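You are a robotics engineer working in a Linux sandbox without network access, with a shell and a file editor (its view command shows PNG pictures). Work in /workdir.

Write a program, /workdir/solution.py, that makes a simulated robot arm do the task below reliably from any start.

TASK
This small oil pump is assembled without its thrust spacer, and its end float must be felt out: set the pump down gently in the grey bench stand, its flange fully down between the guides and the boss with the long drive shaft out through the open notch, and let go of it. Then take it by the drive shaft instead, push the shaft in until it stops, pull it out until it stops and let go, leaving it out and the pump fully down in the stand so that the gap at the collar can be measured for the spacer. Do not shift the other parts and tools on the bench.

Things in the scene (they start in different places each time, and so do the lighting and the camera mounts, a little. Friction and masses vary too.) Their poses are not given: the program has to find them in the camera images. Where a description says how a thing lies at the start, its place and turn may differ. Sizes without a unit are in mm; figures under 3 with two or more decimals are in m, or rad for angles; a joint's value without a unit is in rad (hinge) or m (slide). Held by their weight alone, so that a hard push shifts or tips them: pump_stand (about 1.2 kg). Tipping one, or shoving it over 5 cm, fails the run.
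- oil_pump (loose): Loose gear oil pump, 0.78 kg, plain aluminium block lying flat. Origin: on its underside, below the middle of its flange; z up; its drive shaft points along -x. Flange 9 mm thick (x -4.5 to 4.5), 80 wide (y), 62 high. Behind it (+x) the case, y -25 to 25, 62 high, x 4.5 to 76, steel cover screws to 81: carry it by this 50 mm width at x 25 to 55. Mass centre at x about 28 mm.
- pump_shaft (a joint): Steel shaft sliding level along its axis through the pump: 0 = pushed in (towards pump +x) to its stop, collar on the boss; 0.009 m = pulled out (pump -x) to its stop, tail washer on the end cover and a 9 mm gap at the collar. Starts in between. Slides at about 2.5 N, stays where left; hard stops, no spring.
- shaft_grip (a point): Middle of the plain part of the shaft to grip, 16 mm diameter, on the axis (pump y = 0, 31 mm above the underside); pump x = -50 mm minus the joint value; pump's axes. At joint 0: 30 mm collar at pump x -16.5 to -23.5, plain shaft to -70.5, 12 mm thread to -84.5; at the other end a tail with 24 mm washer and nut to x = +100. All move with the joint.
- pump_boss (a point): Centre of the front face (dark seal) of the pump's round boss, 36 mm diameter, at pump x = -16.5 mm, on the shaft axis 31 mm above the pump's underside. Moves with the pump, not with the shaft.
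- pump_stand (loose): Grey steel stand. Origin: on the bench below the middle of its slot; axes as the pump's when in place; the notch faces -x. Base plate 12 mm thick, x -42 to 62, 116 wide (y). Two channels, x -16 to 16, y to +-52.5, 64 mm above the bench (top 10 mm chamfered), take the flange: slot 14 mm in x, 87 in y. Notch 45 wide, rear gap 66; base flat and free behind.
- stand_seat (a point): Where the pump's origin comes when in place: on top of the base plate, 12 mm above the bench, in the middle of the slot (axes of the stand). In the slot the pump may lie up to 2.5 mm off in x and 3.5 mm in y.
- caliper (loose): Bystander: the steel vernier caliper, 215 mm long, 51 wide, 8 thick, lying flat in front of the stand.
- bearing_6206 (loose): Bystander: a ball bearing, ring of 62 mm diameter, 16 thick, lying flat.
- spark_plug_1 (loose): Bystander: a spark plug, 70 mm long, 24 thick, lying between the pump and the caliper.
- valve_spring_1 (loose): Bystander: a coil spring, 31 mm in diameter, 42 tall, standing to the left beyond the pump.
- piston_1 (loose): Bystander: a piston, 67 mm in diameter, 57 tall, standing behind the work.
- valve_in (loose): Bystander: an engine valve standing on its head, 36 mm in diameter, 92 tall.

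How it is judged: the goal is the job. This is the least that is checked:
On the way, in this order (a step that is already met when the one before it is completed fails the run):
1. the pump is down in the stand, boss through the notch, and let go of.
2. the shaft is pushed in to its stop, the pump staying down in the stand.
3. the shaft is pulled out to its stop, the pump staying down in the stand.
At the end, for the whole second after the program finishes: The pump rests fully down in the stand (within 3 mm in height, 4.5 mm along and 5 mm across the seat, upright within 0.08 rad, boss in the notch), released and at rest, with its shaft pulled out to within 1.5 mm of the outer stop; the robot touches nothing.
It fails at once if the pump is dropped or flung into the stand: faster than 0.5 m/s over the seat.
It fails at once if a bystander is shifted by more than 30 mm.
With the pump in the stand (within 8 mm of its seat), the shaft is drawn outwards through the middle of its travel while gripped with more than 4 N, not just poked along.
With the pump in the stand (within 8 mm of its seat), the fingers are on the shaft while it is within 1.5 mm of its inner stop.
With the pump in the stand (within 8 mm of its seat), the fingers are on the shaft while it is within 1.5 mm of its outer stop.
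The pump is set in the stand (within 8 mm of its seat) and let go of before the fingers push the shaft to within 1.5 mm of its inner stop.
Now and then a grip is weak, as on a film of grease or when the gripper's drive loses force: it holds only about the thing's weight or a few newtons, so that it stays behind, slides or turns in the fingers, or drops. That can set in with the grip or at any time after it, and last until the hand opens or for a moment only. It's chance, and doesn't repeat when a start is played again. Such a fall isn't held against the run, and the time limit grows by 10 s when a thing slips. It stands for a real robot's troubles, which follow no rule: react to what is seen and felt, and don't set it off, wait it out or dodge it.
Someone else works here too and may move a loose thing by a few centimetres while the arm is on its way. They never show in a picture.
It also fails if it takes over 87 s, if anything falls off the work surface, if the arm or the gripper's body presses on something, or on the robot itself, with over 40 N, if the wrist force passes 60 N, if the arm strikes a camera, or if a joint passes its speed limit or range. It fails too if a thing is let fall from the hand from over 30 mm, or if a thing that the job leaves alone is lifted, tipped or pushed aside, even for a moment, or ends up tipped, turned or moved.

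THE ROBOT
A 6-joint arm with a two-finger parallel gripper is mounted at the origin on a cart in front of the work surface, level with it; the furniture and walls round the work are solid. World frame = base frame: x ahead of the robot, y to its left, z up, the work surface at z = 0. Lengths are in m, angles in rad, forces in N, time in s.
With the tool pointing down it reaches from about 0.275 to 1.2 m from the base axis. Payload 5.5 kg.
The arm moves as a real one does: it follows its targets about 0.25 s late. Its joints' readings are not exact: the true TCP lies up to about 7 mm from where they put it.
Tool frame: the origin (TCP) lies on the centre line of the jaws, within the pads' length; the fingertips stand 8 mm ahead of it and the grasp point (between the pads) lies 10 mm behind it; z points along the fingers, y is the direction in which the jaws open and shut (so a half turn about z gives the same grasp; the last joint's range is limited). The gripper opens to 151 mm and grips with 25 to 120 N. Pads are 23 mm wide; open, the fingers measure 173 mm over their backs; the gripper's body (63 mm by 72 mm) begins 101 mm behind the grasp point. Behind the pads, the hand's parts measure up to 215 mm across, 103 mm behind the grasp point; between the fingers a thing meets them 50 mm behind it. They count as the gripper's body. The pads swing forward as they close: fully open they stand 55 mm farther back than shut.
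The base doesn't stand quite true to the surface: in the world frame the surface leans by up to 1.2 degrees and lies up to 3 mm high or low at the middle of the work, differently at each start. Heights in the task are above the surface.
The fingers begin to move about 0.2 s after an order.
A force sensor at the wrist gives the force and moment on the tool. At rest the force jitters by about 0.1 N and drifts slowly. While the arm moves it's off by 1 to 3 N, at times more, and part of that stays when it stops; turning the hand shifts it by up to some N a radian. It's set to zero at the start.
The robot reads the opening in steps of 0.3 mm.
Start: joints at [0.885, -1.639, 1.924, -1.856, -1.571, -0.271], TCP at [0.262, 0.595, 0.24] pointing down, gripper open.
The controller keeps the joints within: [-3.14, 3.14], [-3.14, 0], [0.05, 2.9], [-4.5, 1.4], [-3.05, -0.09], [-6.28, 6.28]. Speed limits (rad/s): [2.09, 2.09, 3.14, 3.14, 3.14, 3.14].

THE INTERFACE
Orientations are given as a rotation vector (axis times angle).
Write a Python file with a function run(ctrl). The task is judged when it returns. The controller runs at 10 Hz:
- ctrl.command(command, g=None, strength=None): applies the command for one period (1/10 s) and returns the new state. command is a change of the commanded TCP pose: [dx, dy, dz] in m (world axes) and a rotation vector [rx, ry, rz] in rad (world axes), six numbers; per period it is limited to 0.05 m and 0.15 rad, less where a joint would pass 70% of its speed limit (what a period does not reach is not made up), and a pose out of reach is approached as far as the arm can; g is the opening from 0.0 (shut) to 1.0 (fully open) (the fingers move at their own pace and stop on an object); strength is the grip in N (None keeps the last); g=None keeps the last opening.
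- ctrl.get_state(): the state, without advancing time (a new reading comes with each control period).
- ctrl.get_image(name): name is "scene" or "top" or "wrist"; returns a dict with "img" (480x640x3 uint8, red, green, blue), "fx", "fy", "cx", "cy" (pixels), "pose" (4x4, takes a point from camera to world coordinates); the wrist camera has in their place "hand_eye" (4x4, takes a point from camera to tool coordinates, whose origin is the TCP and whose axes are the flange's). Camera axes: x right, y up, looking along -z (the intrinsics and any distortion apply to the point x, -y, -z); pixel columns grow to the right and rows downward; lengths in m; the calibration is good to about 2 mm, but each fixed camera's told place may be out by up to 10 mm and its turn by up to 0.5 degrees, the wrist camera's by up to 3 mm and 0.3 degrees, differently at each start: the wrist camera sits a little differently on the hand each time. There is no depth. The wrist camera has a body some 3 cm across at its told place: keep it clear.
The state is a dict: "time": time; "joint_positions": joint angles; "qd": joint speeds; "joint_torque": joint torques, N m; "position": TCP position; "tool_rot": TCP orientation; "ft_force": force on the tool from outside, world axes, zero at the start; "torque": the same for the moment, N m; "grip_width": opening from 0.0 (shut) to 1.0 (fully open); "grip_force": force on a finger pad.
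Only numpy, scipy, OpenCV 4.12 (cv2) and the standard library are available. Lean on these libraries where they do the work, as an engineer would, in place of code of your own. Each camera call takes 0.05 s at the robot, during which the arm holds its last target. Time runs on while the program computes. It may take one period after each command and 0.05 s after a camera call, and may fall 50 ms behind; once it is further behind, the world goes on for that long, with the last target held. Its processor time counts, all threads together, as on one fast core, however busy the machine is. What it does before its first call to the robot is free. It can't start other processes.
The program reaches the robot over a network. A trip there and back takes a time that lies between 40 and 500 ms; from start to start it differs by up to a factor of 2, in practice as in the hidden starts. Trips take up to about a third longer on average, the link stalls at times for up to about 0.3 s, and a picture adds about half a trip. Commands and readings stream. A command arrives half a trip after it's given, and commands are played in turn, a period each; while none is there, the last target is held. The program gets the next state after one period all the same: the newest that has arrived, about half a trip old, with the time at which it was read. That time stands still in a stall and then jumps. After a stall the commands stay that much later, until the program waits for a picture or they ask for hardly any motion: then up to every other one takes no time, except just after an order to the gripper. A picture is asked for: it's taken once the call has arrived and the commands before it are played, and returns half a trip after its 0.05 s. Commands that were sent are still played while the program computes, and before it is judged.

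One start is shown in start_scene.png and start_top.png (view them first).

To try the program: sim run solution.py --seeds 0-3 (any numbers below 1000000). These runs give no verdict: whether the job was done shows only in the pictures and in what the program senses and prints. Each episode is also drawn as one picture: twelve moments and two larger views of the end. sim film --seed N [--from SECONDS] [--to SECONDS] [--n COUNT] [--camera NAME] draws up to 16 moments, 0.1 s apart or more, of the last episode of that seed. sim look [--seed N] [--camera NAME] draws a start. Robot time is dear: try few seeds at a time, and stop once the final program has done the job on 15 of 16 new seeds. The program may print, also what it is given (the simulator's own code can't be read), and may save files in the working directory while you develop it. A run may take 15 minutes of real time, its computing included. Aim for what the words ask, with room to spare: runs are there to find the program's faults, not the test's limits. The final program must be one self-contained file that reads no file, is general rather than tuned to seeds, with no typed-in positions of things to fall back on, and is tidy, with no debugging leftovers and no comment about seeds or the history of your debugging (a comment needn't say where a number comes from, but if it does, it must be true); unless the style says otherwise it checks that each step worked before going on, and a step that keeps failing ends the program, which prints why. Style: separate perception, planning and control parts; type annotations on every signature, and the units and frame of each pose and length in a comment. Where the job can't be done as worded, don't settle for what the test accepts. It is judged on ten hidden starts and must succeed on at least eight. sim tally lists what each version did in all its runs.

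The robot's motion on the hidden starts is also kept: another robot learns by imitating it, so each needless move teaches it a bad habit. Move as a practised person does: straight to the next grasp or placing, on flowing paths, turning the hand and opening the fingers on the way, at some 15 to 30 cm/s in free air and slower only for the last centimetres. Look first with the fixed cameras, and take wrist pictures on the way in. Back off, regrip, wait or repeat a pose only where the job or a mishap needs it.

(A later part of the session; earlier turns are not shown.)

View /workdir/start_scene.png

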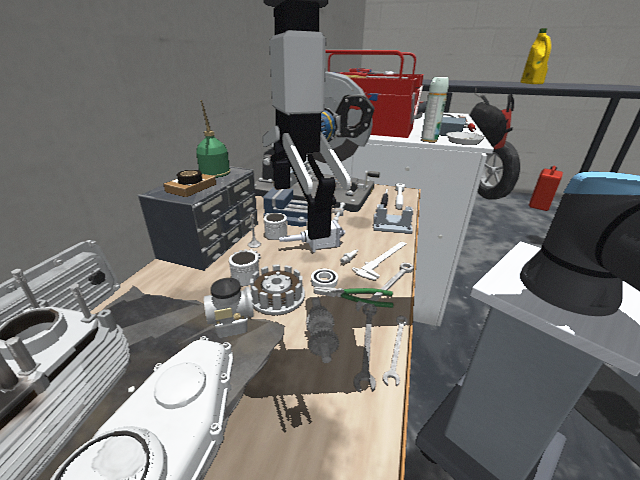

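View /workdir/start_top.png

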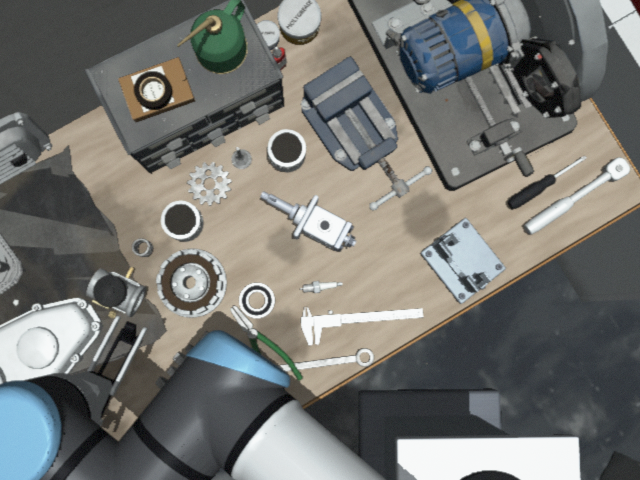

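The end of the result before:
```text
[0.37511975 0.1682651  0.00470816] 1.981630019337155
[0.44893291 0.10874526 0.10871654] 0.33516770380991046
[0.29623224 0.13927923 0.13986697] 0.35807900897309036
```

```bash
cd /workdir; cat > solution.py <<'E'
"""Set the oil pump in its stand, then push its shaft to the inner stop and pull it to the outer one.

Lengths are in m, angles in rad and forces in N, in the world frame, unless a comment says otherwise.
The parts are perception (outline models fitted to pictures), planning (hand poses and paths),
control (streaming the paths, feeling for contact) and the job, which checks each step.
"""
from __future__ import annotations

from dataclasses import dataclass
from itertools import product
from typing import Any, Callable, Iterable, Sequence

import cv2
import numpy as np
from scipy.spatial.transform import Rotation

Array = np.ndarray
Pose = np.ndarray  # 4x4, takes a point (m) from a thing's frame to the world unless said otherwise

MM = 1e-3
X, Y, Z = np.eye(3)
PERIOD = 0.1             # s
FULL_OPENING = 151 * MM  # between the pads
SHAFT_TRAVEL = 9 * MM    # along the pump's -x


class Failure(Exception):
    """The job cannot go on; the message says why."""


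class Mishap(Exception):
    """A step went wrong in a way that another try may put right."""


def pose(position: Sequence[float] = (0, 0, 0), rotvec: Sequence[float] = (0, 0, 0)) -> Pose:
    """The pose with this position (m) and rotation vector (rad)."""
    result = np.eye(4)
    result[:3, :3] = Rotation.from_rotvec(np.array(rotvec, float)).as_matrix()
    result[:3, 3] = position
    return result


def moved(frame: Pose, change: Array) -> Pose:
    """The pose shifted by change[:3] (m) and turned about its origin by change[3:] (rad), world axes."""
    result = pose(frame[:3, 3] + change[:3], change[3:])
    result[:3, :3] = result[:3, :3] @ frame[:3, :3]
    return result


def difference(goal: Pose, start: Pose) -> Array:
    """The change (m and rad, world axes) for which moved(start, change) is the goal."""
    turn = Rotation.from_matrix(goal[:3, :3] @ start[:3, :3].T)
    return np.r_[goal[:3, 3] - start[:3, 3], turn.as_rotvec()]


def raised(frame: Pose, height: float) -> Pose:
    """The pose `height` m higher in the world."""
    return pose(height * Z) @ frame


def apply(frame: Pose, points: Array) -> Array:
    """Points (m) taken through a pose."""
    return points @ frame[:3, :3].T + frame[:3, 3]


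def box(x: Sequence[float], y: Sequence[float], z: Sequence[float]) -> Array:
    """Corners (m) of the box with these extents (mm)."""
    return np.array(list(product(x, y, z))) * MM


# ---------------------------------------------------------------------------------------------
# Perception
# ---------------------------------------------------------------------------------------------

# One sample of an outline, in the thing's frame. `point` (m) lies on the edge, or on the axis of
# its rounding of `radius` (m). The edge runs `along`, and `out` points to its darker or
# bench-coloured side. It shows only to a camera on the side `facing`. It moves with the shaft if
# `slides` is 1.
EDGE = np.dtype([("point", float, 3), ("along", float, 3), ("out", float, 3),
                 ("facing", float, 3), ("radius", float), ("slides", float)])


def line(start: Sequence[float], end: Sequence[float], out: Array, radius: float = 0.0,
         facing: Array = Z, slides: bool = False, pitch: float = 3.0) -> Array:
    """Samples of a straight edge; lengths in mm, the thing's frame."""
    span = np.subtract(end, start)
    length = np.linalg.norm(span)
    edge = np.zeros(int(length / pitch) + 2, EDGE)
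    edge["point"] = np.linspace(start, end, len(edge)) * MM
    edge["along"], edge["out"], edge["facing"] = span / length, out, facing
    edge["radius"], edge["slides"] = radius * MM, slides
    return edge


def arc(centre: Sequence[float], radius: float, axis: Array, count: int, out: Array | None = None,
        half_angle: float = np.pi, facing: Array = Z, slides: bool = False) -> Array:
    """Samples of a circle about X or Z, dark inside unless `out` is given; mm, the thing's frame."""
    angles = half_angle * ((2 * np.arange(count) + 1) / count - 1)
    radial = np.outer(np.cos(angles), np.cross(axis, Y)) + np.outer(np.sin(angles), Y)
    edge = np.zeros(count, EDGE)
    edge["point"] = (np.array(centre) + radius * radial) * MM
    edge["along"], edge["out"] = np.cross(axis, radial), -radial if out is None else out
    edge["facing"], edge["slides"] = facing, slides
    return edge


def mirrored(*edges: Array) -> Array:
    """The edges together with their mirror images in the plane y = 0."""
    half = np.concatenate(edges)
    other = half.copy()
    for name in ("point", "along", "out", "facing"):
        other[name][:, 1] *= -1
    return np.concatenate([half, other])


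@dataclass(frozen=True)
class Model:
    """What a thing looks like; lengths in m, the thing's frame."""
    edges: Array
    marks: Array      # centres of dark round marks on top, from which a search starts
    mark_core: float  # a mark is dark within this radius
    mark_ring: float  # and has brighter surroundings at this one


def pump_model() -> Model:
    """The pump's outline; mm, the pump's frame, shaft pushed in."""
    port = (36.6, 0, 65.8)
    edges = np.concatenate([
        arc(port, 8.4, Z, 24),
        arc((-16.7, 0, 31), 16, X, 12, half_angle=1.1, facing=-X),                      # seal
        arc((-16.5, 0, 31), 15, X, 10, out=X, half_angle=0.9, facing=-X, slides=True),  # collar
        arc((-85.3, 0, 31), 5.5, X, 6, out=-X, half_angle=0.8, slides=True),            # tip
        mirrored(
            line((10, 21, 58), (62, 21, 58), Y, 4),                            # case
            line((0.9, 27, 58.4), (0.9, 36, 58.4), X, 3.6, pitch=2),           # flange, back
            line((-0.9, 36.4, 8), (-0.9, 36.4, 56), Y, 3.6, -X, pitch=5),      # flange, side
            line((-1, 36.4, 58.4), (1, 36.4, 58.4), Y, 3.6),
            arc((-4.5, 32.7, 9.2), 3.7, X, 6, facing=-X),                      # flange holes
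            arc((-4.5, 32.7, 52.8), 3.7, X, 6, facing=-X),
            line((-11, 0, 31), (-15, 0, 31), Y, 18),                           # boss
            line((-18, 0, 31), (-22, 0, 31), Y, 15, slides=True),              # collar
            line((-28, 0, 31), (-67, 0, 31), Y, 8, slides=True),               # plain shaft
        )])
    return Model(edges, np.array([port]) * MM, 6 * MM, 12 * MM)


def stand_model() -> Model:
    """The stand's outline; mm, the stand's frame."""
    front_bolt, rear_bolt = (-32.4, 47.8, 14.8), (53.1, 47.8, 14.8)
    # A side of the base plate ends at its lower edge if the camera sees it, else at its upper one.
    sides = [((-40, 2), (-40, 54), -X, 3), ((60, 2), (60, 54), X, 5),
             ((-38, 56), (-18, 56), Y, 3), ((25, 56), (58, 56), Y, 5)]
    edges = mirrored(
        *(line((*start, z), (*end, z), out, 2, sign * out, pitch=pitch)
          for start, end, out, pitch in sides for z, sign in ((2, 1), (10, -1))),
        *(arc(bolt, radius, Z, count)
          for bolt in (front_bolt, rear_bolt) for radius, count in ((6, 12), (2.3, 6))),
        line((-16, 24, 12), (-16, 50, 12), X, facing=-X),   # front wall, foot
        line((-16, 25, 64), (-16, 50, 64), -X, facing=-X),  # front wall, top
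        line((-12.9, 25, 64), (-12.9, 50, 64), X),          # chamfer
    )
    return Model(edges, np.array([front_bolt, front_bolt]) * [[1, 1, 1], [1, -1, 1]] * MM, 2.5 * MM, 8 * MM)


PUMP, STAND = pump_model(), stand_model()
# Convex bodies that hide what lies behind them; m, the pump's frame.
PUMP_BODIES = [box((-6, 6), (-41, 41), (0, 63)), box((4, 100), (-27, 27), (0, 63)),
               box((-34, -4), (-19, 19), (20, 45)), box((-95, -30), (-10, 10), (25, 37))]
GOOD_MATCH = 0.6  # share of a model's outline that must be found


def hand_bodies(opening: float) -> list[Array]:
    """Convex bodies (m, tool frame) that cover the hand in a wrist picture at this opening (m)."""
    half = opening / MM / 2
    tip = 8 - 80 + np.sqrt(80 ** 2 - half ** 2)  # mm; the fingers swing back as they open
    pad = box((-12, 12), (half - 1, half + 16), (tip + 1, tip - 38))
    links = np.r_[box((-16, 18), (half + 6, half + 42), (tip - 40,)), box((-16, 18), (8, 48), (-120,))]
    return [pad, links, pad * [1, -1, 1], links * [1, -1, 1], box((-60, 18), (-48, 48), (-125, -150))]


class View:
    """One picture with its camera."""

    def __init__(self, shot: dict[str, Any], camera: Pose) -> None:
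        self.camera = camera
        self.focal = np.array([shot["fx"], -shot["fy"]])  # pixels
        self.centre = np.array([shot["cx"], shot["cy"]])  # pixels
        red, green, blue = cv2.split(cv2.GaussianBlur(shot["img"].astype(np.float32), (0, 0), 0.6))
        self.light = np.log((red + green + blue) / 3 + 30)
        # The bench is redder than the metal parts, in the light and in the shade alike.
        warmth = np.log((red + 10) / (blue + 10))
        self.slopes = cv2.merge([cv2.Scharr(channel, cv2.CV_32F, dx, 1 - dx, scale=1 / 32)
                                 for channel in (-self.light, warmth) for dx in (1, 0)])
        self.clear = np.ones(self.light.shape, np.uint8)

    def project(self, points: Array) -> Array:
        """Pixels (column, row) of world points (m)."""
        local = (points - self.camera[:3, 3]) @ self.camera[:3, :3]
        return self.centre + self.focal * local[..., :2] / -local[..., 2:]

    def onto_level(self, pixels: Array, height: float) -> Array:
        """World points (m) at which the pixels' rays pass the given world height (m)."""
        rays = np.c_[(pixels - self.centre) / self.focal, -np.ones(len(pixels))] @ self.camera[:3, :3].T
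        return self.camera[:3, 3] + rays * (height - self.camera[2, 3]) / rays[:, 2:]

    def hide(self, frame: Pose, bodies: Iterable[Array]) -> None:
        """From now on leave out what lies behind these convex bodies (corners in m, in `frame`)."""
        for corners in bodies:
            cv2.fillConvexPoly(self.clear, cv2.convexHull(np.int32(self.project(apply(frame, corners)))), 0)

    def shows(self, pixels: Array) -> Array:
        """Whether the pixels (n x m x 2) are inside the picture and not hidden."""
        return cv2.remap(self.clear, np.float32(pixels), None, cv2.INTER_NEAREST) > 0

    def edge_strength(self, pixels: Array, normals: Array) -> Array:
        """How steeply the picture gets darker or redder along the normals at the pixels (n x m x 2)."""
        slopes = cv2.remap(self.slopes, np.float32(pixels), None, cv2.INTER_LINEAR)
        darker = slopes[..., 0] * normals[..., 0] + slopes[..., 1] * normals[..., 1]
        redder = slopes[..., 2] * normals[..., 0] + slopes[..., 3] * normals[..., 1]
        return np.maximum(darker, 0) + 2 * np.maximum(redder, 0)

    def dark_spots(self, model: Model, depth: float) -> Array:
        """Pixels of the spots that look like the model's marks `depth` m away, the clearest first."""
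        scale = self.focal[0] / depth  # pixels per m
        radius = round(model.mark_ring * scale)
        ring = cv2.circle(np.zeros((2 * radius + 1,) * 2, np.uint8), (radius, radius), radius, 1)
        core = cv2.GaussianBlur(self.light, (0, 0), 0.5 * model.mark_core * scale)
        contrast = (cv2.erode(self.light, ring) - core) * self.clear
        rows, columns = np.nonzero((contrast > 0.1) & (contrast == cv2.dilate(contrast, np.ones_like(ring))))
        return np.c_[columns, rows][np.argsort(-contrast[rows, columns])]

    def outlines(self, edges: Array, frames: Array, shafts: Array) -> tuple[Array, Array, Array]:
        """Pixels, outward normals and visibility of the edges for n poses and joint values (m)."""
        to_world, origins = frames[:, :3, :3].transpose(0, 2, 1), frames[:, None, :3, 3]
        points = edges["point"] - shafts[:, None, None] * np.outer(edges["slides"], X)
        rays = (self.camera[:3, 3] - origins) @ frames[:, :3, :3] - points
        across = np.cross(edges["along"], rays)
        across *= (np.sign(np.sum(across * edges["out"], axis=2)) / np.linalg.norm(across, axis=2))[..., None]
        points = (points + across * edges["radius"][:, None]) @ to_world + origins
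        pixels = self.project(points)
        normals = self.project(points + MM * across @ to_world) - pixels
        normals /= np.linalg.norm(normals, axis=2, keepdims=True) + 1e-9
        return pixels, normals, (np.sum(rays * edges["facing"], axis=2) > 0) & self.shows(pixels)

    def nearest_edges(self, pixels: Array, normals: Array, reach: float) -> tuple[Array, Array]:
        """Offset (pixels) along each normal to the best edge within `reach` pixels, and its strength."""
        steps = np.arange(-reach - 0.5, reach + 0.6, 0.5)
        profile = self.edge_strength(pixels[:, None] + steps[:, None] * normals[:, None], normals[:, None])
        before, here, after, steps = profile[:, :-2], profile[:, 1:-1], profile[:, 2:], steps[1:-1]
        peaks = here * ((here >= before) & (here > after))
        best = np.argmax(np.sqrt(peaks) * np.exp(-0.5 * (steps / reach) ** 2), axis=1)
        before, here, after, peak = (a[np.arange(len(best)), best] for a in (before, here, after, peaks))
        vertex = 0.25 * (after - before) / np.maximum(2 * here - before - after, 1e-6)
        return steps[best] + np.clip(vertex, -0.25, 0.25), peak


@dataclass(frozen=True)
class Sighting:
    """A thing as found in a picture."""
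    frame: Pose
    shaft: float  # the shaft's joint value (m); means nothing for the stand
    match: float  # share of the outline in view that lies on an edge in the picture


def candidates(view: View, model: Model, guesses: Sequence[Pose], within: float, turn: float) -> list[Pose]:
    """Poses within `within` m and `turn` rad (about z) of a guess with a mark on a dark spot, best first."""
    spots = view.dark_spots(model, view.camera[2, 3] - apply(guesses[0], model.marks[0])[2])
    turns = Rotation.from_rotvec(np.outer(np.arange(-turn, turn, 0.05), Z)).as_matrix()
    scored = []
    for guess, mark in product(guesses, model.marks):
        expected = apply(guess, mark)
        points = view.onto_level(spots, expected[2])
        near = np.linalg.norm(points - expected, axis=1) < within + min(turn, 2) * np.linalg.norm(mark[:2])
        for point in points[near][:12]:
            frames = np.tile(guess, (len(turns), 1, 1))
            frames[:, :3, :3] = turns @ guess[:3, :3]
            frames[:, :3, 3] = point - frames[:, :3, :3] @ mark
            pixels, normals, used = view.outlines(model.edges[::3], frames, np.array([SHAFT_TRAVEL / 2]))
            strength = np.max([view.edge_strength(pixels + step * normals, normals) for step in (-1, 0, 1)], 0)
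            scores = np.sum(np.minimum(strength / 0.12, 1) * used, axis=1) / (used.sum(axis=1) + 5)
            scored.append((scores.max(), frames[scores.argmax()]))
    return [frame for _, frame in sorted(scored, key=lambda entry: -entry[0])]


def shaft_value(view: View, frame: Pose) -> float:
    """The joint value (m) that puts the shaft's collar and tip on the strongest edges."""
    ends = PUMP.edges[(PUMP.edges["slides"] > 0) & (PUMP.edges["out"][:, 0] != 0)]
    values = np.arange(-MM, SHAFT_TRAVEL + 1.1 * MM, 0.5 * MM)
    pixels, normals, _ = view.outlines(ends, frame[None], values)
    return float(values[np.argmax(np.sqrt(view.edge_strength(pixels, normals)).sum(axis=1))])


def refine(view: View, model: Model, start: Pose, height_spread: float, tilt_spread: float) -> Sighting:
    """Fit the outline to the picture; height (m) and tilt (rad) may stray by about the spreads."""
    # The unknowns: shift (m) and turn (rad) from `start`, world axes; the shaft's offset (m) from mid travel.
    unknowns = np.zeros(7)
    stiffness = 1 / np.array([1, 1, height_spread, tilt_spread, tilt_spread, 10, 0.01])
    nudges = np.r_[np.zeros((1, 7)), 1e-5 * np.eye(7)]
    for reach in (5.0, 4.0, 3.0, 2.0, 1.5):  # pixels
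        if reach == 3.0 and model is PUMP:
            unknowns[6] = shaft_value(view, moved(start, unknowns[:6])) - SHAFT_TRAVEL / 2
        trials = unknowns + nudges
        frames = np.array([moved(start, trial[:6]) for trial in trials])
        pixels, normals, used = view.outlines(model.edges, frames, trials[:, 6] + SHAFT_TRAVEL / 2)
        offsets, strength = view.nearest_edges(pixels[0], normals[0], reach)
        slope = np.sum((pixels[1:] - pixels[0]) * normals[0], axis=2).T / 1e-5
        weights = trust = np.clip(strength / 0.08, 0, 1) * used[0]
        for _ in range(6):  # least squares, reweighted so that stray edges count for little
            step = np.linalg.lstsq(np.r_[trust[:, None] * slope, np.diag(stiffness)],
                                   np.r_[trust * offsets, -stiffness * unknowns], rcond=None)[0]
            errors = slope @ step - offsets
            trust = weights / np.hypot(1, errors / (0.3 * reach))
        unknowns = unknowns + step
    found = used[0] & (strength > 0.04) & (np.abs(errors) < 1)
    return Sighting(moved(start, unknowns[:6]), unknowns[6] + SHAFT_TRAVEL / 2, found.sum() / (used[0].sum() + 10))


def locate(view: View, model: Model, guesses: Sequence[Pose], within: float, turn: float,
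           height_spread: float = 0.01, tilt_spread: float = 0.02) -> Sighting | None:
    """The thing near one of the guesses (see `candidates` and `refine`), or None if it is not there."""
    starts = candidates(view, model, guesses, within, turn)[:3 if len(guesses) == 1 else 8]
    fits = [refine(view, model, start, height_spread, tilt_spread) for start in starts]
    return max((fit for fit in fits if fit.match > GOOD_MATCH), key=lambda fit: fit.match, default=None)


def locate_from_above(view: View, model: Model) -> Sighting | None:
    """The thing anywhere on the bench, in a picture from the top camera."""
    middle = view.onto_level(view.centre[None], 0.0)[0]
    return locate(view, model, [pose(middle)], 1.0, np.pi, height_spread=0.5 * MM, tilt_spread=0.002)


def locate_pump(view: View, guess: Pose, within: float, turn: float) -> Sighting | None:
    """The pump within `within` m and `turn` rad of the guess; failing that, also askew or at other heights."""
    pump = locate(view, PUMP, [guess], within, turn)
    if pump is not None and pump.match > 0.75:
        return pump
    guesses = [raised(guess, height) @ pose(rotvec=(roll, pitch, 0)) for height, roll, pitch in
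               product((0, -0.02, 0.02, 0.04), (0, -0.25, 0.25), (0, -0.2, 0.2, -0.4, 0.4))]
    fits = (pump, locate(view, PUMP, guesses, within, min(turn, 0.8), 0.03, 0.2))
    return max((fit for fit in fits if fit is not None), key=lambda fit: fit.match, default=None)


# ---------------------------------------------------------------------------------------------
# Planning
# ---------------------------------------------------------------------------------------------

# Tool poses in the pump's frame (m). The tool points down with its x, and so the wrist camera, on
# the shaft's side: from there the camera sees the flange and the slot.
CASE_GRASP = pose((34 * MM, 0, 32 * MM), np.pi * Y)  # near the mass centre, clear of the stand's guides
LOOKOUT = raised(CASE_GRASP, 72 * MM)                # the fingertips are well above the pump
SHAFT_GRASP_X, SHAFT_GRASP_Z = -50 * MM, 26 * MM     # at joint value 0
SEAT = pose((0, 0, 12 * MM))                         # the pump in place, in the stand's frame (m)
CARRY_HEIGHT = 95 * MM                               # of the pump's underside above the bench
CASE_OPENING, SHAFT_OPENING = 78 * MM, 46 * MM       # between the pads before a grasp
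FREE_SPEED, NEAR_SPEED, STROKE_SPEED = 0.28, 0.10, 0.015  # m/s
TURN_RADIUS = 0.22                                   # m of path that count as much as a turn of 1 rad


def level(frame: Pose) -> Pose:
    """The pose with its tilt taken out."""
    return pose(frame[:3, 3], np.arctan2(frame[1, 0], frame[0, 0]) * Z)


def shaft_grasp(pump: Sighting, sideways: float) -> Pose:
    """Tool pose for gripping the shaft; the camera puts the jaws' middle at tool y = `sideways` m."""
    return pump.frame @ pose((SHAFT_GRASP_X - pump.shaft, -sideways, SHAFT_GRASP_Z), np.pi * Y)


def seating_error(pump: Pose, stand: Pose) -> str | None:
    """What is wrong with the way the pump lies in the stand, or None."""
    error = difference(np.linalg.inv(stand @ SEAT) @ pump, pose())  # m and rad, the stand's axes
    if np.all(np.abs(error) < [4.5 * MM, 5 * MM, 4 * MM, 0.06, 0.06, 0.12]):
        return None
    return f"the pump lies {np.round(error[:3] / MM, 1)} mm and {np.round(error[3:], 2)} rad off its seat"


def plan_path(start: Pose, waypoints: Sequence[Pose], speed: float, corner: float) -> list[Pose]:
    """Tool poses, one a period, past the waypoints at up to `speed` m/s, corners cut from `corner` m off."""
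    scale = np.r_[1, 1, 1, [TURN_RADIUS] * 3]
    knots = [np.zeros(6)] + [difference(waypoint, start) * scale for waypoint in waypoints]
    share = np.linspace(0, 1, 30)[1:, None]
    points = [knots[0]]
    for before, knot, after in zip(knots, knots[1:], knots[2:]):
        entry, leave = (knot + (other - knot) * min(0.5, corner / (np.linalg.norm(other - knot) + 1e-9))
                        for other in (before, after))
        points.extend(points[-1] + share * (entry - points[-1]))
        points.extend((1 - share) ** 2 * entry + 2 * share * (1 - share) * knot + share ** 2 * leave)
    points = np.array([*points, *(points[-1] + share * (knots[-1] - points[-1]))])
    along = np.r_[0, np.cumsum(np.linalg.norm(np.diff(points, axis=0), axis=1))]
    if along[-1] < 1e-5:
        return [waypoints[-1]]

    # The quickest timing whose acceleration, along the path and in its bends, stays gentle.
    acceleration = 2.2 * speed  # m/s^2
    grid, spacing = np.linspace(0, along[-1], 120, retstep=True)
    points = np.stack([np.interp(grid, along, column) for column in points.T], axis=1)
    bend = np.linalg.norm(np.diff(points, 2, axis=0), axis=1) / spacing ** 2
    limits = np.r_[0, np.minimum(speed ** 2, acceleration / (bend + 1e-9)), 0]  # squared speeds
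    speeds = np.sqrt(np.min(limits + 2 * acceleration * np.abs(grid[:, None] - grid), axis=1))
    times = np.r_[0, np.cumsum(2 * spacing / (speeds[1:] + speeds[:-1]))]
    ticks = np.linspace(0, times[-1], int(np.ceil(times[-1] / PERIOD)) + 1)[1:]
    samples = np.stack([np.interp(ticks, times, column) for column in points.T], axis=1)
    return [moved(start, sample / scale) for sample in samples]


# ---------------------------------------------------------------------------------------------
# Control
# ---------------------------------------------------------------------------------------------

class Arm:
    """The robot: streams poses, keeps track of its target and of how far it trails it."""

    def __init__(self, ctrl: Any) -> None:
        self.ctrl = ctrl
        self.state = ctrl.get_state()
        self.target = self.tool
        self.trail = np.zeros((2, 6))  # m and rad still to go in each stage of a two-stage lag
        self.rest_force = np.zeros(3)  # the sensor's reading with the empty hand at rest
        self.forces = [self.rest_force]

    @property
    def tool(self) -> Pose:
        """The tool's measured pose."""
        return pose(self.state["position"], self.state["tool_rot"])

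    @property
    def opening(self) -> float:
        """The measured distance between the pads (m)."""
        return self.state["grip_width"] * FULL_OPENING

    @property
    def force(self) -> Array:
        """Force on the tool from outside (N, world axes), averaged over the last readings."""
        return np.mean(self.forces[-2:], axis=0) - self.rest_force

    def tare(self) -> None:
        """Take the present force as zero; for the empty hand at rest."""
        self.rest_force = np.array(self.state["ft_force"])
        self.forces = [self.rest_force]

    def step(self, target: Pose, opening: float | None = None, strength: float | None = None) -> None:
        """Send one period's target, and perhaps an opening (m) and a grip (N)."""
        change = difference(target, self.target)
        self.state = self.ctrl.command(change, None if opening is None else opening / FULL_OPENING, strength)
        self.target = target
        self.forces = [*self.forces[-1:], np.array(self.state["ft_force"])]
        for stage in self.trail:
            stage += change
            change = 0.45 * stage
            stage -= change

    def move(self, waypoints: Sequence[Pose], speed: float = FREE_SPEED, corner: float = 0.035,
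             opening: float | None = None, watch: Callable[[], None] | None = None) -> None:
        """Follow a path (see `plan_path`); `watch` is called each period and may raise a Mishap."""
        for target in plan_path(self.target, waypoints, speed, corner):
            self.step(target, opening)
            if watch is not None:
                watch()

    def settle(self, within: float) -> None:
        """Hold the target until the arm should trail it by less than `within` m."""
        while np.linalg.norm(self.trail.sum(axis=0) * np.r_[1, 1, 1, [0.1] * 3]) > within:
            self.step(self.target)

    def hold_until(self, done: Callable[[], bool], timeout: float = 2.5) -> None:
        """Hold the target until `done`, for at most `timeout` s."""
        for _ in range(round(timeout / PERIOD)):
            if done():
                return
            self.step(self.target)

    def grip(self, width: float, strength: float, name: str) -> None:
        """Close on something `width` m wide with `strength` N."""
        self.step(self.target, 0.0, strength)
        self.hold_until(lambda: self.opening < width + 3 * MM and self.state["grip_force"] > 1
                        or self.opening < width - 6 * MM)
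        if abs(self.opening - width) > 6 * MM:
            raise Mishap(f"the fingers closed to {self.opening / MM:.0f} mm on the {name}")

    def release(self, opening: float) -> None:
        """Start opening to `opening` m and hold still until the pads are off."""
        self.step(self.target, opening)
        for _ in range(2):
            self.step(self.target)

    def feel(self, direction: Array, reach: float, lead: float, touched: Callable[[], bool]) -> bool:
        """Creep up to `reach` m along a world direction until `touched`; say whether it was.

        The target never leads the measured position by more than `lead` m, which bounds the force
        however late the readings come.
        """
        end = self.target[:3, 3] @ direction + reach
        for _ in range(80):
            position, target = self.state["position"] @ direction, self.target[:3, 3] @ direction
            if touched():
                self.step(pose(min(position + lead / 2 - target, 0) * direction) @ self.target)
                return True
            if position > end:
                break
            self.step(pose(np.clip(position + lead - target, 0, lead / 3) * direction) @ self.target)
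        return False

    def guard(self, load: Array, limit: float = 14.0) -> None:
        """Raise a Mishap, and take the pressure off, if the force is `limit` N off the expected load."""
        if np.linalg.norm(self.force - load) > limit:
            self.move([raised(self.tool, 5 * MM)], speed=0.4)
            raise Mishap("the hand met something on its way")

    def look_from_above(self) -> View:
        """A picture from the top camera."""
        shot = self.ctrl.get_image("top")
        self.state = self.ctrl.get_state()
        return View(shot, np.array(shot["pose"]))

    def look(self, within: float = 1.2 * MM) -> tuple[View, Pose]:
        """A wrist picture, taken `within` m of the target, and the tool's pose at that moment."""
        self.settle(within)
        shot = self.ctrl.get_image("wrist")
        self.state = self.ctrl.get_state()
        # The reading is later than the picture: by then the arm has made up most of what it trailed.
        trail = self.trail.sum(axis=0)
        tool, self.target = moved(self.tool, -0.75 * trail), moved(self.tool, 0.25 * trail)
        self.trail[:] = 0
        view = View(shot, tool @ np.array(shot["hand_eye"]))
        view.hide(tool, hand_bodies(self.opening))
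        return view, tool


# ---------------------------------------------------------------------------------------------
# The job
# ---------------------------------------------------------------------------------------------

CASE_WIDTH, SHAFT_WIDTH = 50 * MM, 16 * MM
CASE_GRIP, SHAFT_GRIP = 90.0, 40.0  # N
STOP_FORCE = 6.0                    # N; well over what slides the shaft
TRIES = 4


class Job:
    """The steps of the job, and what is known of the pump and the stand between them."""

    def __init__(self, arm: Arm) -> None:
        self.arm = arm
        self.home = arm.target  # the arm is out of the top camera's way here
        self.sideways = 0.0     # tool y (m) at which the wrist camera sees the middle of the jaws
        view = arm.look_from_above()
        pump, stand = locate_from_above(view, PUMP), locate_from_above(view, STAND)
        if pump is None or stand is None:
            raise Failure(f"the top camera does not show the {'pump' if pump is None else 'stand'}")
        self.pump, self.stand = pump, stand.frame

    def do(self) -> None:
        """Seat the pump and work its shaft, trying again after a mishap."""
        self.arm.move([raised(self.pump.frame @ LOOKOUT, 0.06), self.pump.frame @ LOOKOUT],
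                      corner=0.12, opening=CASE_OPENING)
        self.inspect()
        for _ in range(TRIES):
            try:
                if seating_error(self.pump.frame, self.stand):
                    self.pick_up()
                    self.set_down()
                    self.inspect()
                    self.require_seated()
                self.work_shaft()
                self.inspect()
                self.require_seated()
                if self.pump.shaft < SHAFT_TRAVEL - MM:
                    raise Mishap(f"the gap at the collar is only {self.pump.shaft / MM:.1f} mm")
                print(f"Done: the pump is in the stand, with a gap of {self.pump.shaft / MM:.1f} mm at the collar.")
                return
            except Mishap as mishap:
                print(f"Mishap: {mishap}.")
                self.recover()
        raise Failure(f"{TRIES} tries went wrong")

    def require_seated(self) -> None:
        """Raise a Mishap unless the pump was last seen fully down in the stand."""
        if error := seating_error(self.pump.frame, self.stand):
            raise Mishap(error)

    def inspect(self, within: float = 0.07, turn: float = 0.6) -> None:
        """With the empty hand over the pump, find it again, and the stand too if it is underneath."""
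        view, _ = self.arm.look(within=2 * MM)
        self.arm.tare()
        pump = locate_pump(view, level(self.pump.frame), within, turn)
        self.pump = pump if pump is not None else self.search()
        if pump is not None and np.linalg.norm(pump.frame[:2, 3] - self.stand[:2, 3]) < 0.07:
            view.hide(pump.frame, PUMP_BODIES)
            stand = locate(view, STAND, [self.stand], 0.07, 0.5)
            self.stand = self.stand if stand is None else stand.frame

    def search(self) -> Sighting:
        """Find a pump that the wrist camera has lost: clear the top camera's view, then come back."""
        raise Failure("the pump is not to be found")

    def recover(self) -> None:
        """Let go, rise to look at the pump and find it again."""
        raise Failure("no recovery")

    def pick_up(self) -> None:
        """Grip the pump's case and carry it over the stand."""
        arm = self.arm
        grasp = self.pump.frame @ CASE_GRASP
        arm.move([self.pump.frame @ raised(CASE_GRASP, 50 * MM), grasp], speed=0.16, corner=0.015,
                 opening=CASE_OPENING, watch=lambda: arm.guard(np.zeros(3)))
        arm.settle(4 * MM)
        arm.grip(CASE_WIDTH, CASE_GRIP, "pump's case")
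        lifted = raised(grasp, CARRY_HEIGHT)
        arm.move([lifted, raised(self.stand @ CASE_GRASP, CARRY_HEIGHT)], watch=self.check_held)

    def check_held(self) -> None:
        """Raise a Mishap if the fingers have lost the pump."""
        if self.arm.opening < CASE_WIDTH - 6 * MM:
            raise Mishap("the pump slipped out of the fingers")

    def set_down(self) -> None:
        """Line the held pump up with the slot, lower it until the stand takes its weight, and let go."""
        arm = self.arm
        view, tool = arm.look()
        self.check_held()
        weight = np.array(arm.state["ft_force"]) - arm.rest_force
        held = locate_pump(view, tool @ np.linalg.inv(CASE_GRASP), 0.03, 0.1)
        if held is None:
            raise Mishap("the pump does not show in the hand")
        view.hide(held.frame, PUMP_BODIES)
        stand = locate(view, STAND, [self.stand], 0.07, 0.5)
        if stand is None:
            raise Mishap("the stand does not show under the pump")
        self.stand = stand.frame
        grasp = np.linalg.inv(held.frame) @ tool  # the tool in the pump's frame
        self.sideways = -grasp[1, 3]
        above, near = (self.stand @ raised(SEAT, height) @ grasp for height in (68 * MM, 2 * MM))
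        arm.move([above, near], speed=NEAR_SPEED, corner=0.008, watch=lambda: arm.guard(weight))
        if not arm.feel(-self.stand[:3, 2], 8 * MM, 1.8 * MM, lambda: arm.force[2] > weight[2] + 5):
            raise Mishap("the stand did not take the pump's weight")
        self.pump = Sighting(arm.tool @ np.linalg.inv(grasp), held.shaft, held.match)
        arm.release(CASE_OPENING)
        arm.move([self.pump.frame @ LOOKOUT], speed=0.2)

    def work_shaft(self) -> None:
        """Grip the shaft, feel it to its inner stop and then to its outer one, let go and rise."""
        arm, pump = self.arm, self.pump
        grasp = shaft_grasp(pump, self.sideways)
        above = raised(grasp, 70 * MM)
        arm.move([above, grasp], speed=0.2, opening=SHAFT_OPENING, watch=lambda: arm.guard(np.zeros(3)))
        arm.settle(2.5 * MM)
        arm.grip(SHAFT_WIDTH, SHAFT_GRIP, "shaft")
        inwards = pump.frame[:3, 0]
        self.stroke(inwards, pump.shaft, "inner")
        self.stroke(-inwards, SHAFT_TRAVEL + MM, "outer")
        arm.release(CASE_OPENING)
        arm.move([raised(arm.target, 75 * MM), pump.frame @ LOOKOUT], speed=0.2)

    def stroke(self, direction: Array, free_travel: float, name: str) -> None:
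        """Slide the gripped shaft `free_travel` m along a world direction, then feel for the stop."""
        arm = self.arm
        arm.move([pose(free_travel * direction) @ arm.target], speed=STROKE_SPEED)
        # The pump may first have to take up its play in the slot.
        if not arm.feel(direction, 8 * MM, 1.8 * MM, lambda: -arm.force @ direction > STOP_FORCE):
            raise Mishap(f"the shaft's {name} stop was not felt")


def run(ctrl: Any) -> None:
    """Do the job, or print why it could not be done."""
    cv2.setNumThreads(1)
    try:
        Job(Arm(ctrl)).do()
    except Failure as failure:
        print(f"Stopped: {failure}.")
E
cat > dev/t2.py <<'E'
import sys; sys.path.insert(0,'.')
from solution import *
import pickle,time,glob
cv2.setNumThreads(1)
def draw(img,view,model,s,k=4,half=130):
    p,n,u=(a[0] for a in view.outlines(model.edges,s.frame[None],np.array([s.shaft])))
    o,st=view.nearest_edges(p,n,2.0)
    c=np.clip(p.mean(0).astype(int),half,[640-half,480-half]); 
    a=cv2.resize(np.ascontiguousarray(img[c[1]-half:c[1]+half,c[0]-half:c[0]+half,::-1]),None,fx=k,fy=k,interpolation=cv2.INTER_CUBIC)
    for q,oo,ss in zip(p[u],o[u],st[u]):
        cv2.circle(a,tuple(np.round((q-c+half+.5)*k-.5).astype(int).tolist()),2,(0,255,0) if abs(oo)<1 and ss>.04 else (0,0,255),-1)
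    return a
def show(s): return 'None' if s is None else f'{np.round(s.frame[:3,3]*1e3,1)} yaw {np.degrees(np.arctan2(s.frame[1,0],s.frame[0,0])):.2f} n {np.round(np.degrees(s.frame[:2,2]),2)} j {s.shaft*1e3:.2f} m {s.match:.2f}'
if __name__=='__main__':
  import solution
  d=pickle.load(open('data/p2.pkl','rb')); out=[]
  for i in list(range(1,7))+list(range(9,33)):
    sh=dict(d['top']); sh['img']=cv2.imread(f'pics/look_{i}.png')[...,::-1]; t=time.time(); v=View(sh,np.array(sh['pose']))
    r=[locate_from_above(v,M) for M in (PUMP,STAND)]; t=time.time()-t
    alt=[[round(refine(v,M,f,.0005,.002).match,2) for f in candidates(v,M,[pose((.5,.3,0))],1,np.pi)[:6]] for M in (PUMP,STAND)]
    print(i,round(t,2),show(r[0]),'|',show(r[1]),np.array(alt).tolist())
    a=sh['img'][100:370,180:560,::-1].copy()
    for M,s in zip((PUMP,STAND),r):
      if s:
        for q in v.outlines(M.edges,s.frame[None],np.array([s.shaft]))[0][0]: a[min(269,int(q[1]+.5)-100),min(379,int(q[0]+.5)-180)]=(0,0,255)
    out.append(a)
  cv2.imwrite('m.png',np.vstack([np.hstack(out[i:i+6]) for i in range(0,30,6)]))
  out=[]
  for i in (3,7):
    im,s=d['pics'][i]; T=pose(s['position'],s['tool_rot']); v=View(im,T@np.array(im['hand_eye'])); v.hide(T,hand_bodies(s['grip_width']*.151))
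    if i==7:
      h=locate_pump(v,T@np.linalg.inv(CASE_GRASP),.03,.1); print(show(h),np.linalg.inv(h.frame)@T); v.hide(h.frame,PUMP_BODIES); print(show(locate(v,STAND,[pose((.45,.07,0),(0,0,-.9))],.07,.5)))
    a=im['img'][...,::-1].copy(); a[...,2][v.clear==0]=160; out.append(a)
  cv2.imwrite('m2.png',np.hstack(out))
E
OMP_NUM_THREADS=1 python3 dev/t2.py
```

View /workdir/m.png

View /workdir/m2.png

```text
1 0.21 [518.6 321.9  -0. ] yaw -98.64 n [ 0. -0.] j 6.55 m 0.82 | [ 4.482e+02  7.760e+01 -1.000e-01] yaw -52.72 n [-0.  0.] j 4.50 m 0.78 [[0.82, 0.3, 0.5, 0.32, 0.31, 0.35], [0.78, 0.78, 0.59, 0.59, 0.34, 0.3]]
2 0.18 [540.  322.4  -0. ] yaw 47.22 n [-0.   -0.01] j 4.84 m 0.81 | [ 5.254e+02  3.700e+01 -1.000e-01] yaw 141.17 n [ 0.   -0.01] j 4.50 m 0.67 [[0.81, 0.45, 0.21, 0.22, 0.37, 0.27], [0.66, 0.67, 0.32, 0.28, 0.31, 0.34]]
3 0.2 [486.  256.8  -0. ] yaw 121.82 n [-0. -0.] j 3.84 m 0.83 | [ 4.687e+02  1.064e+02 -1.000e-01] yaw -40.67 n [-0.01  0.01] j 4.50 m 0.63 [[0.83, 0.36, 0.33, 0.4, 0.29, 0.4], [0.63, 0.63, 0.46, 0.35, 0.31, 0.33]]
4 0.18 [ 4.532e+02  3.087e+02 -1.000e-01] yaw 55.88 n [-0.01 -0.01] j 5.00 m 0.75 | None [[0.75, 0.42, 0.27, 0.24, 0.26, 0.26], [0.57, 0.57, 0.5, 0.5, 0.37, 0.43]]
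5 0.19 [548.1 345.9  -0. ] yaw 157.67 n [ 0. -0.] j 4.43 m 0.92 | [ 4.629e+02  1.477e+02 -1.000e-01] yaw -58.58 n [-0.  0.] j 4.50 m 0.79 [[0.92, 0.55, 0.51, 0.29, 0.28, 0.26], [0.79, 0.79, 0.66, 0.66, 0.28, 0.31]]
6 0.18 [554.8 345.6  -0. ] yaw -117.34 n [ 0. -0.] j 1.01 m 0.81 | None [[0.81, 0.34, 0.4, 0.32, 0.33, 0.34], [0.43, 0.44, 0.33, 0.33, 0.35, 0.34]]
9 0.17 [ 5.525e+02  3.481e+02 -1.000e-01] yaw -59.53 n [-0.    0.01] j 4.61 m 0.82 | None [[0.82, 0.29, 0.43, 0.33, 0.22, 0.32], [0.59, 0.59, 0.52, 0.52, 0.41, 0.47]]
10 0.17 [566.1 387.1  -0. ] yaw -124.58 n [-0.  0.] j 7.21 m 0.92 | [ 5.003e+02  1.642e+02 -1.000e-01] yaw -51.43 n [ 0. -0.] j 4.50 m 0.80 [[0.92, 0.38, 0.4, 0.41, 0.24, 0.27], [0.8, 0.8, 0.61, 0.61, 0.37, 0.43]]
11 0.18 [504.2 339.5  -0. ] yaw -31.89 n [-0.  0.] j 3.68 m 0.82 | [ 4.812e+02  1.911e+02 -1.000e-01] yaw -45.56 n [-0. -0.] j 4.50 m 0.66 [[0.82, 0.4, 0.4, 0.32, 0.43, 0.29], [0.66, 0.66, 0.51, 0.5, 0.3, 0.33]]
12 0.18 [546.1 332.5  -0. ] yaw 132.67 n [0. 0.] j 2.20 m 0.84 | [ 5.131e+02  9.910e+01 -1.000e-01] yaw -38.40 n [-0.  0.] j 4.50 m 0.61 [[0.84, 0.62, 0.32, 0.44, 0.36, 0.34], [0.61, 0.51, 0.51, 0.34, 0.31, 0.42]]
13 0.18 [567.4 371.4  -0. ] yaw 117.80 n [-0.  0.] j 1.69 m 0.73 | None [[0.73, 0.45, 0.35, 0.35, 0.47, 0.2], [0.5, 0.52, 0.43, 0.42, 0.29, 0.27]]
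14 0.19 [514.8 344.4  -0. ] yaw -106.43 n [ 0. -0.] j 5.67 m 0.87 | [ 4.73e+02  4.88e+01 -1.00e-01] yaw -82.10 n [ 0.   -0.01] j 4.50 m 0.81 [[0.87, 0.33, 0.46, 0.3, 0.37, 0.38], [0.81, 0.81, 0.38, 0.26, 0.34, 0.29]]
15 0.19 [541.4 303.3  -0. ] yaw 20.91 n [-0.01 -0.  ] j 4.68 m 0.81 | None [[0.81, 0.34, 0.36, 0.35, 0.39, 0.24], [0.55, 0.56, 0.45, 0.45, 0.4, 0.41]]
16 0.16 [540.9 373.1  -0. ] yaw 42.69 n [-0. -0.] j 5.50 m 0.90 | [ 5.750e+02  2.219e+02 -1.000e-01] yaw -70.26 n [-0.01  0.03] j 4.50 m 0.81 [[0.9, 0.47, 0.36, 0.38, 0.32, 0.25], [0.81, 0.81, 0.67, 0.67, 0.35, 0.39]]
17 0.19 [496.3 366.6  -0. ] yaw 95.70 n [ 0.01 -0.01] j 4.93 m 0.81 | [ 5.148e+02  9.930e+01 -1.000e-01] yaw -41.98 n [ 0. -0.] j 4.50 m 0.81 [[0.81, 0.42, 0.3, 0.32, 0.26, 0.32], [0.81, 0.81, 0.6, 0.59, 0.29, 0.29]]
18 0.18 [486.5 355.7  -0. ] yaw -8.01 n [-0.    0.01] j 4.53 m 0.84 | [ 5.146e+02  2.540e+01 -1.000e-01] yaw 99.40 n [ 0.   -0.01] j 4.50 m 0.66 [[0.84, 0.44, 0.31, 0.27, 0.32, 0.23], [0.66, 0.65, 0.33, 0.41, 0.37, 0.3]]
19 0.19 [571.8 317.   -0. ] yaw 117.95 n [0. 0.] j 0.60 m 0.81 | None [[0.81, 0.36, 0.23, 0.2, 0.28, 0.26], [0.52, 0.52, 0.49, 0.49, 0.46, 0.41]]
20 0.2 [565.7 382.5  -0. ] yaw -156.72 n [0. 0.] j 5.09 m 0.88 | [ 5.11e+02  7.11e+01 -1.00e-01] yaw -63.00 n [-0.    0.01] j 4.50 m 0.78 [[0.88, 0.47, 0.38, 0.19, 0.28, 0.21], [0.78, 0.78, 0.68, 0.68, 0.49, 0.4]]
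21 0.19 [ 4.980e+02  3.969e+02 -1.000e-01] yaw 39.22 n [0. 0.] j 3.64 m 0.84 | None [[0.84, 0.47, 0.37, 0.28, 0.31, 0.34], [0.58, 0.58, 0.47, 0.46, 0.34, 0.37]]
22 0.17 [536.2 330.   -0. ] yaw 79.89 n [ 0.   -0.01] j 4.25 m 0.78 | None [[0.78, 0.33, 0.38, 0.24, 0.27, 0.29], [0.47, 0.47, 0.47, 0.47, 0.34, 0.3]]
23 0.18 [557.1 324.4  -0. ] yaw 73.34 n [-0.   -0.02] j 4.54 m 0.80 | None [[0.8, 0.35, 0.32, 0.35, 0.38, 0.39], [0.57, 0.31, 0.32, 0.29, 0.27, 0.25]]
24 0.18 [ 5.362e+02  3.639e+02 -1.000e-01] yaw 76.41 n [ 0. -0.] j 5.14 m 0.72 | [ 4.973e+02  1.389e+02 -1.000e-01] yaw -80.45 n [-0.    0.02] j 4.50 m 0.60 [[0.72, 0.45, 0.27, 0.28, 0.23, 0.27], [0.45, 0.6, 0.47, 0.6, 0.33, 0.37]]
25 0.18 [497.2 397.9  -0. ] yaw -49.97 n [-0. -0.] j 1.20 m 0.81 | [ 4.563e+02  1.700e+02 -1.000e-01] yaw -53.90 n [-0.  0.] j 4.50 m 0.61 [[0.81, 0.43, 0.28, 0.19, 0.33, 0.28], [0.61, 0.61, 0.45, 0.45, 0.37, 0.29]]
26 0.17 [534.1 344.1   0. ] yaw 149.16 n [-0. -0.] j 3.43 m 0.83 | None [[0.83, 0.35, 0.37, 0.47, 0.35, 0.26], [0.32, 0.34, 0.28, 0.29, 0.25, 0.24]]
27 0.19 [525.  283.5  -0. ] yaw -102.68 n [-0.01  0.  ] j 5.14 m 0.87 | [ 4.828e+02  8.760e+01 -1.000e-01] yaw -60.11 n [-0.01  0.  ] j 4.50 m 0.75 [[0.87, 0.31, 0.41, 0.29, 0.34, 0.17], [0.75, 0.58, 0.58, 0.43, 0.44, 0.34]]
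28 0.18 [529.2 368.1  -0. ] yaw -71.75 n [0. 0.] j 3.54 m 0.68 | None [[0.68, 0.29, 0.45, 0.3, 0.38, 0.27], [0.58, 0.47, 0.31, 0.32, 0.32, 0.27]]
29 0.18 [ 5.204e+02  3.669e+02 -1.000e-01] yaw 37.66 n [ 0. -0.] j 4.73 m 0.82 | [ 5.034e+02  1.013e+02 -1.000e-01] yaw -77.82 n [-0.    0.02] j 4.50 m 0.61 [[0.82, 0.31, 0.43, 0.31, 0.3, 0.25], [0.61, 0.61, 0.51, 0.51, 0.36, 0.33]]
30 0.2 [518.3 326.5  -0. ] yaw 174.06 n [-0.  0.] j 3.74 m 0.79 | None [[0.79, 0.46, 0.25, 0.31, 0.24, 0.34], [0.53, 0.53, 0.4, 0.4, 0.36, 0.28]]
31 0.18 [481.  300.1   0. ] yaw 122.63 n [-0. -0.] j 3.86 m 0.86 | None [[0.86, 0.39, 0.58, 0.29, 0.2, 0.26], [0.58, 0.58, 0.42, 0.31, 0.37, 0.33]]
32 0.2 [ 5.143e+02  3.375e+02 -1.000e-01] yaw -12.79 n [ 0. -0.] j 4.55 m 0.82 | [ 4.866e+02  1.490e+02 -1.000e-01] yaw -52.59 n [-0.    0.01] j 4.50 m 0.70 [[0.82, 0.35, 0.27, 0.19, 0.25, 0.26], [0.7, 0.7, 0.54, 0.54, 0.39, 0.33]]
[449.6  76.2  95.1] yaw -57.87 n [ 0.65 -0.21] j 6.31 m 0.75 [[-9.99964280e-01  2.66112332e-03  8.02228912e-03  3.36445270e-02]
 [ 2.71481479e-03  9.99973941e-01  6.68934261e-03 -5.42530224e-04]
 [-8.00427890e-03  6.71088270e-03 -9.99945446e-01  2.95224837e-02]
 [ 0.00000000e+00  0.00000000e+00  0.00000000e+00  1.00000000e+00]]
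[448.6  73.8   2.4] yaw -52.34 n [-0.03 -0.32] j 4.50 m 0.94
```

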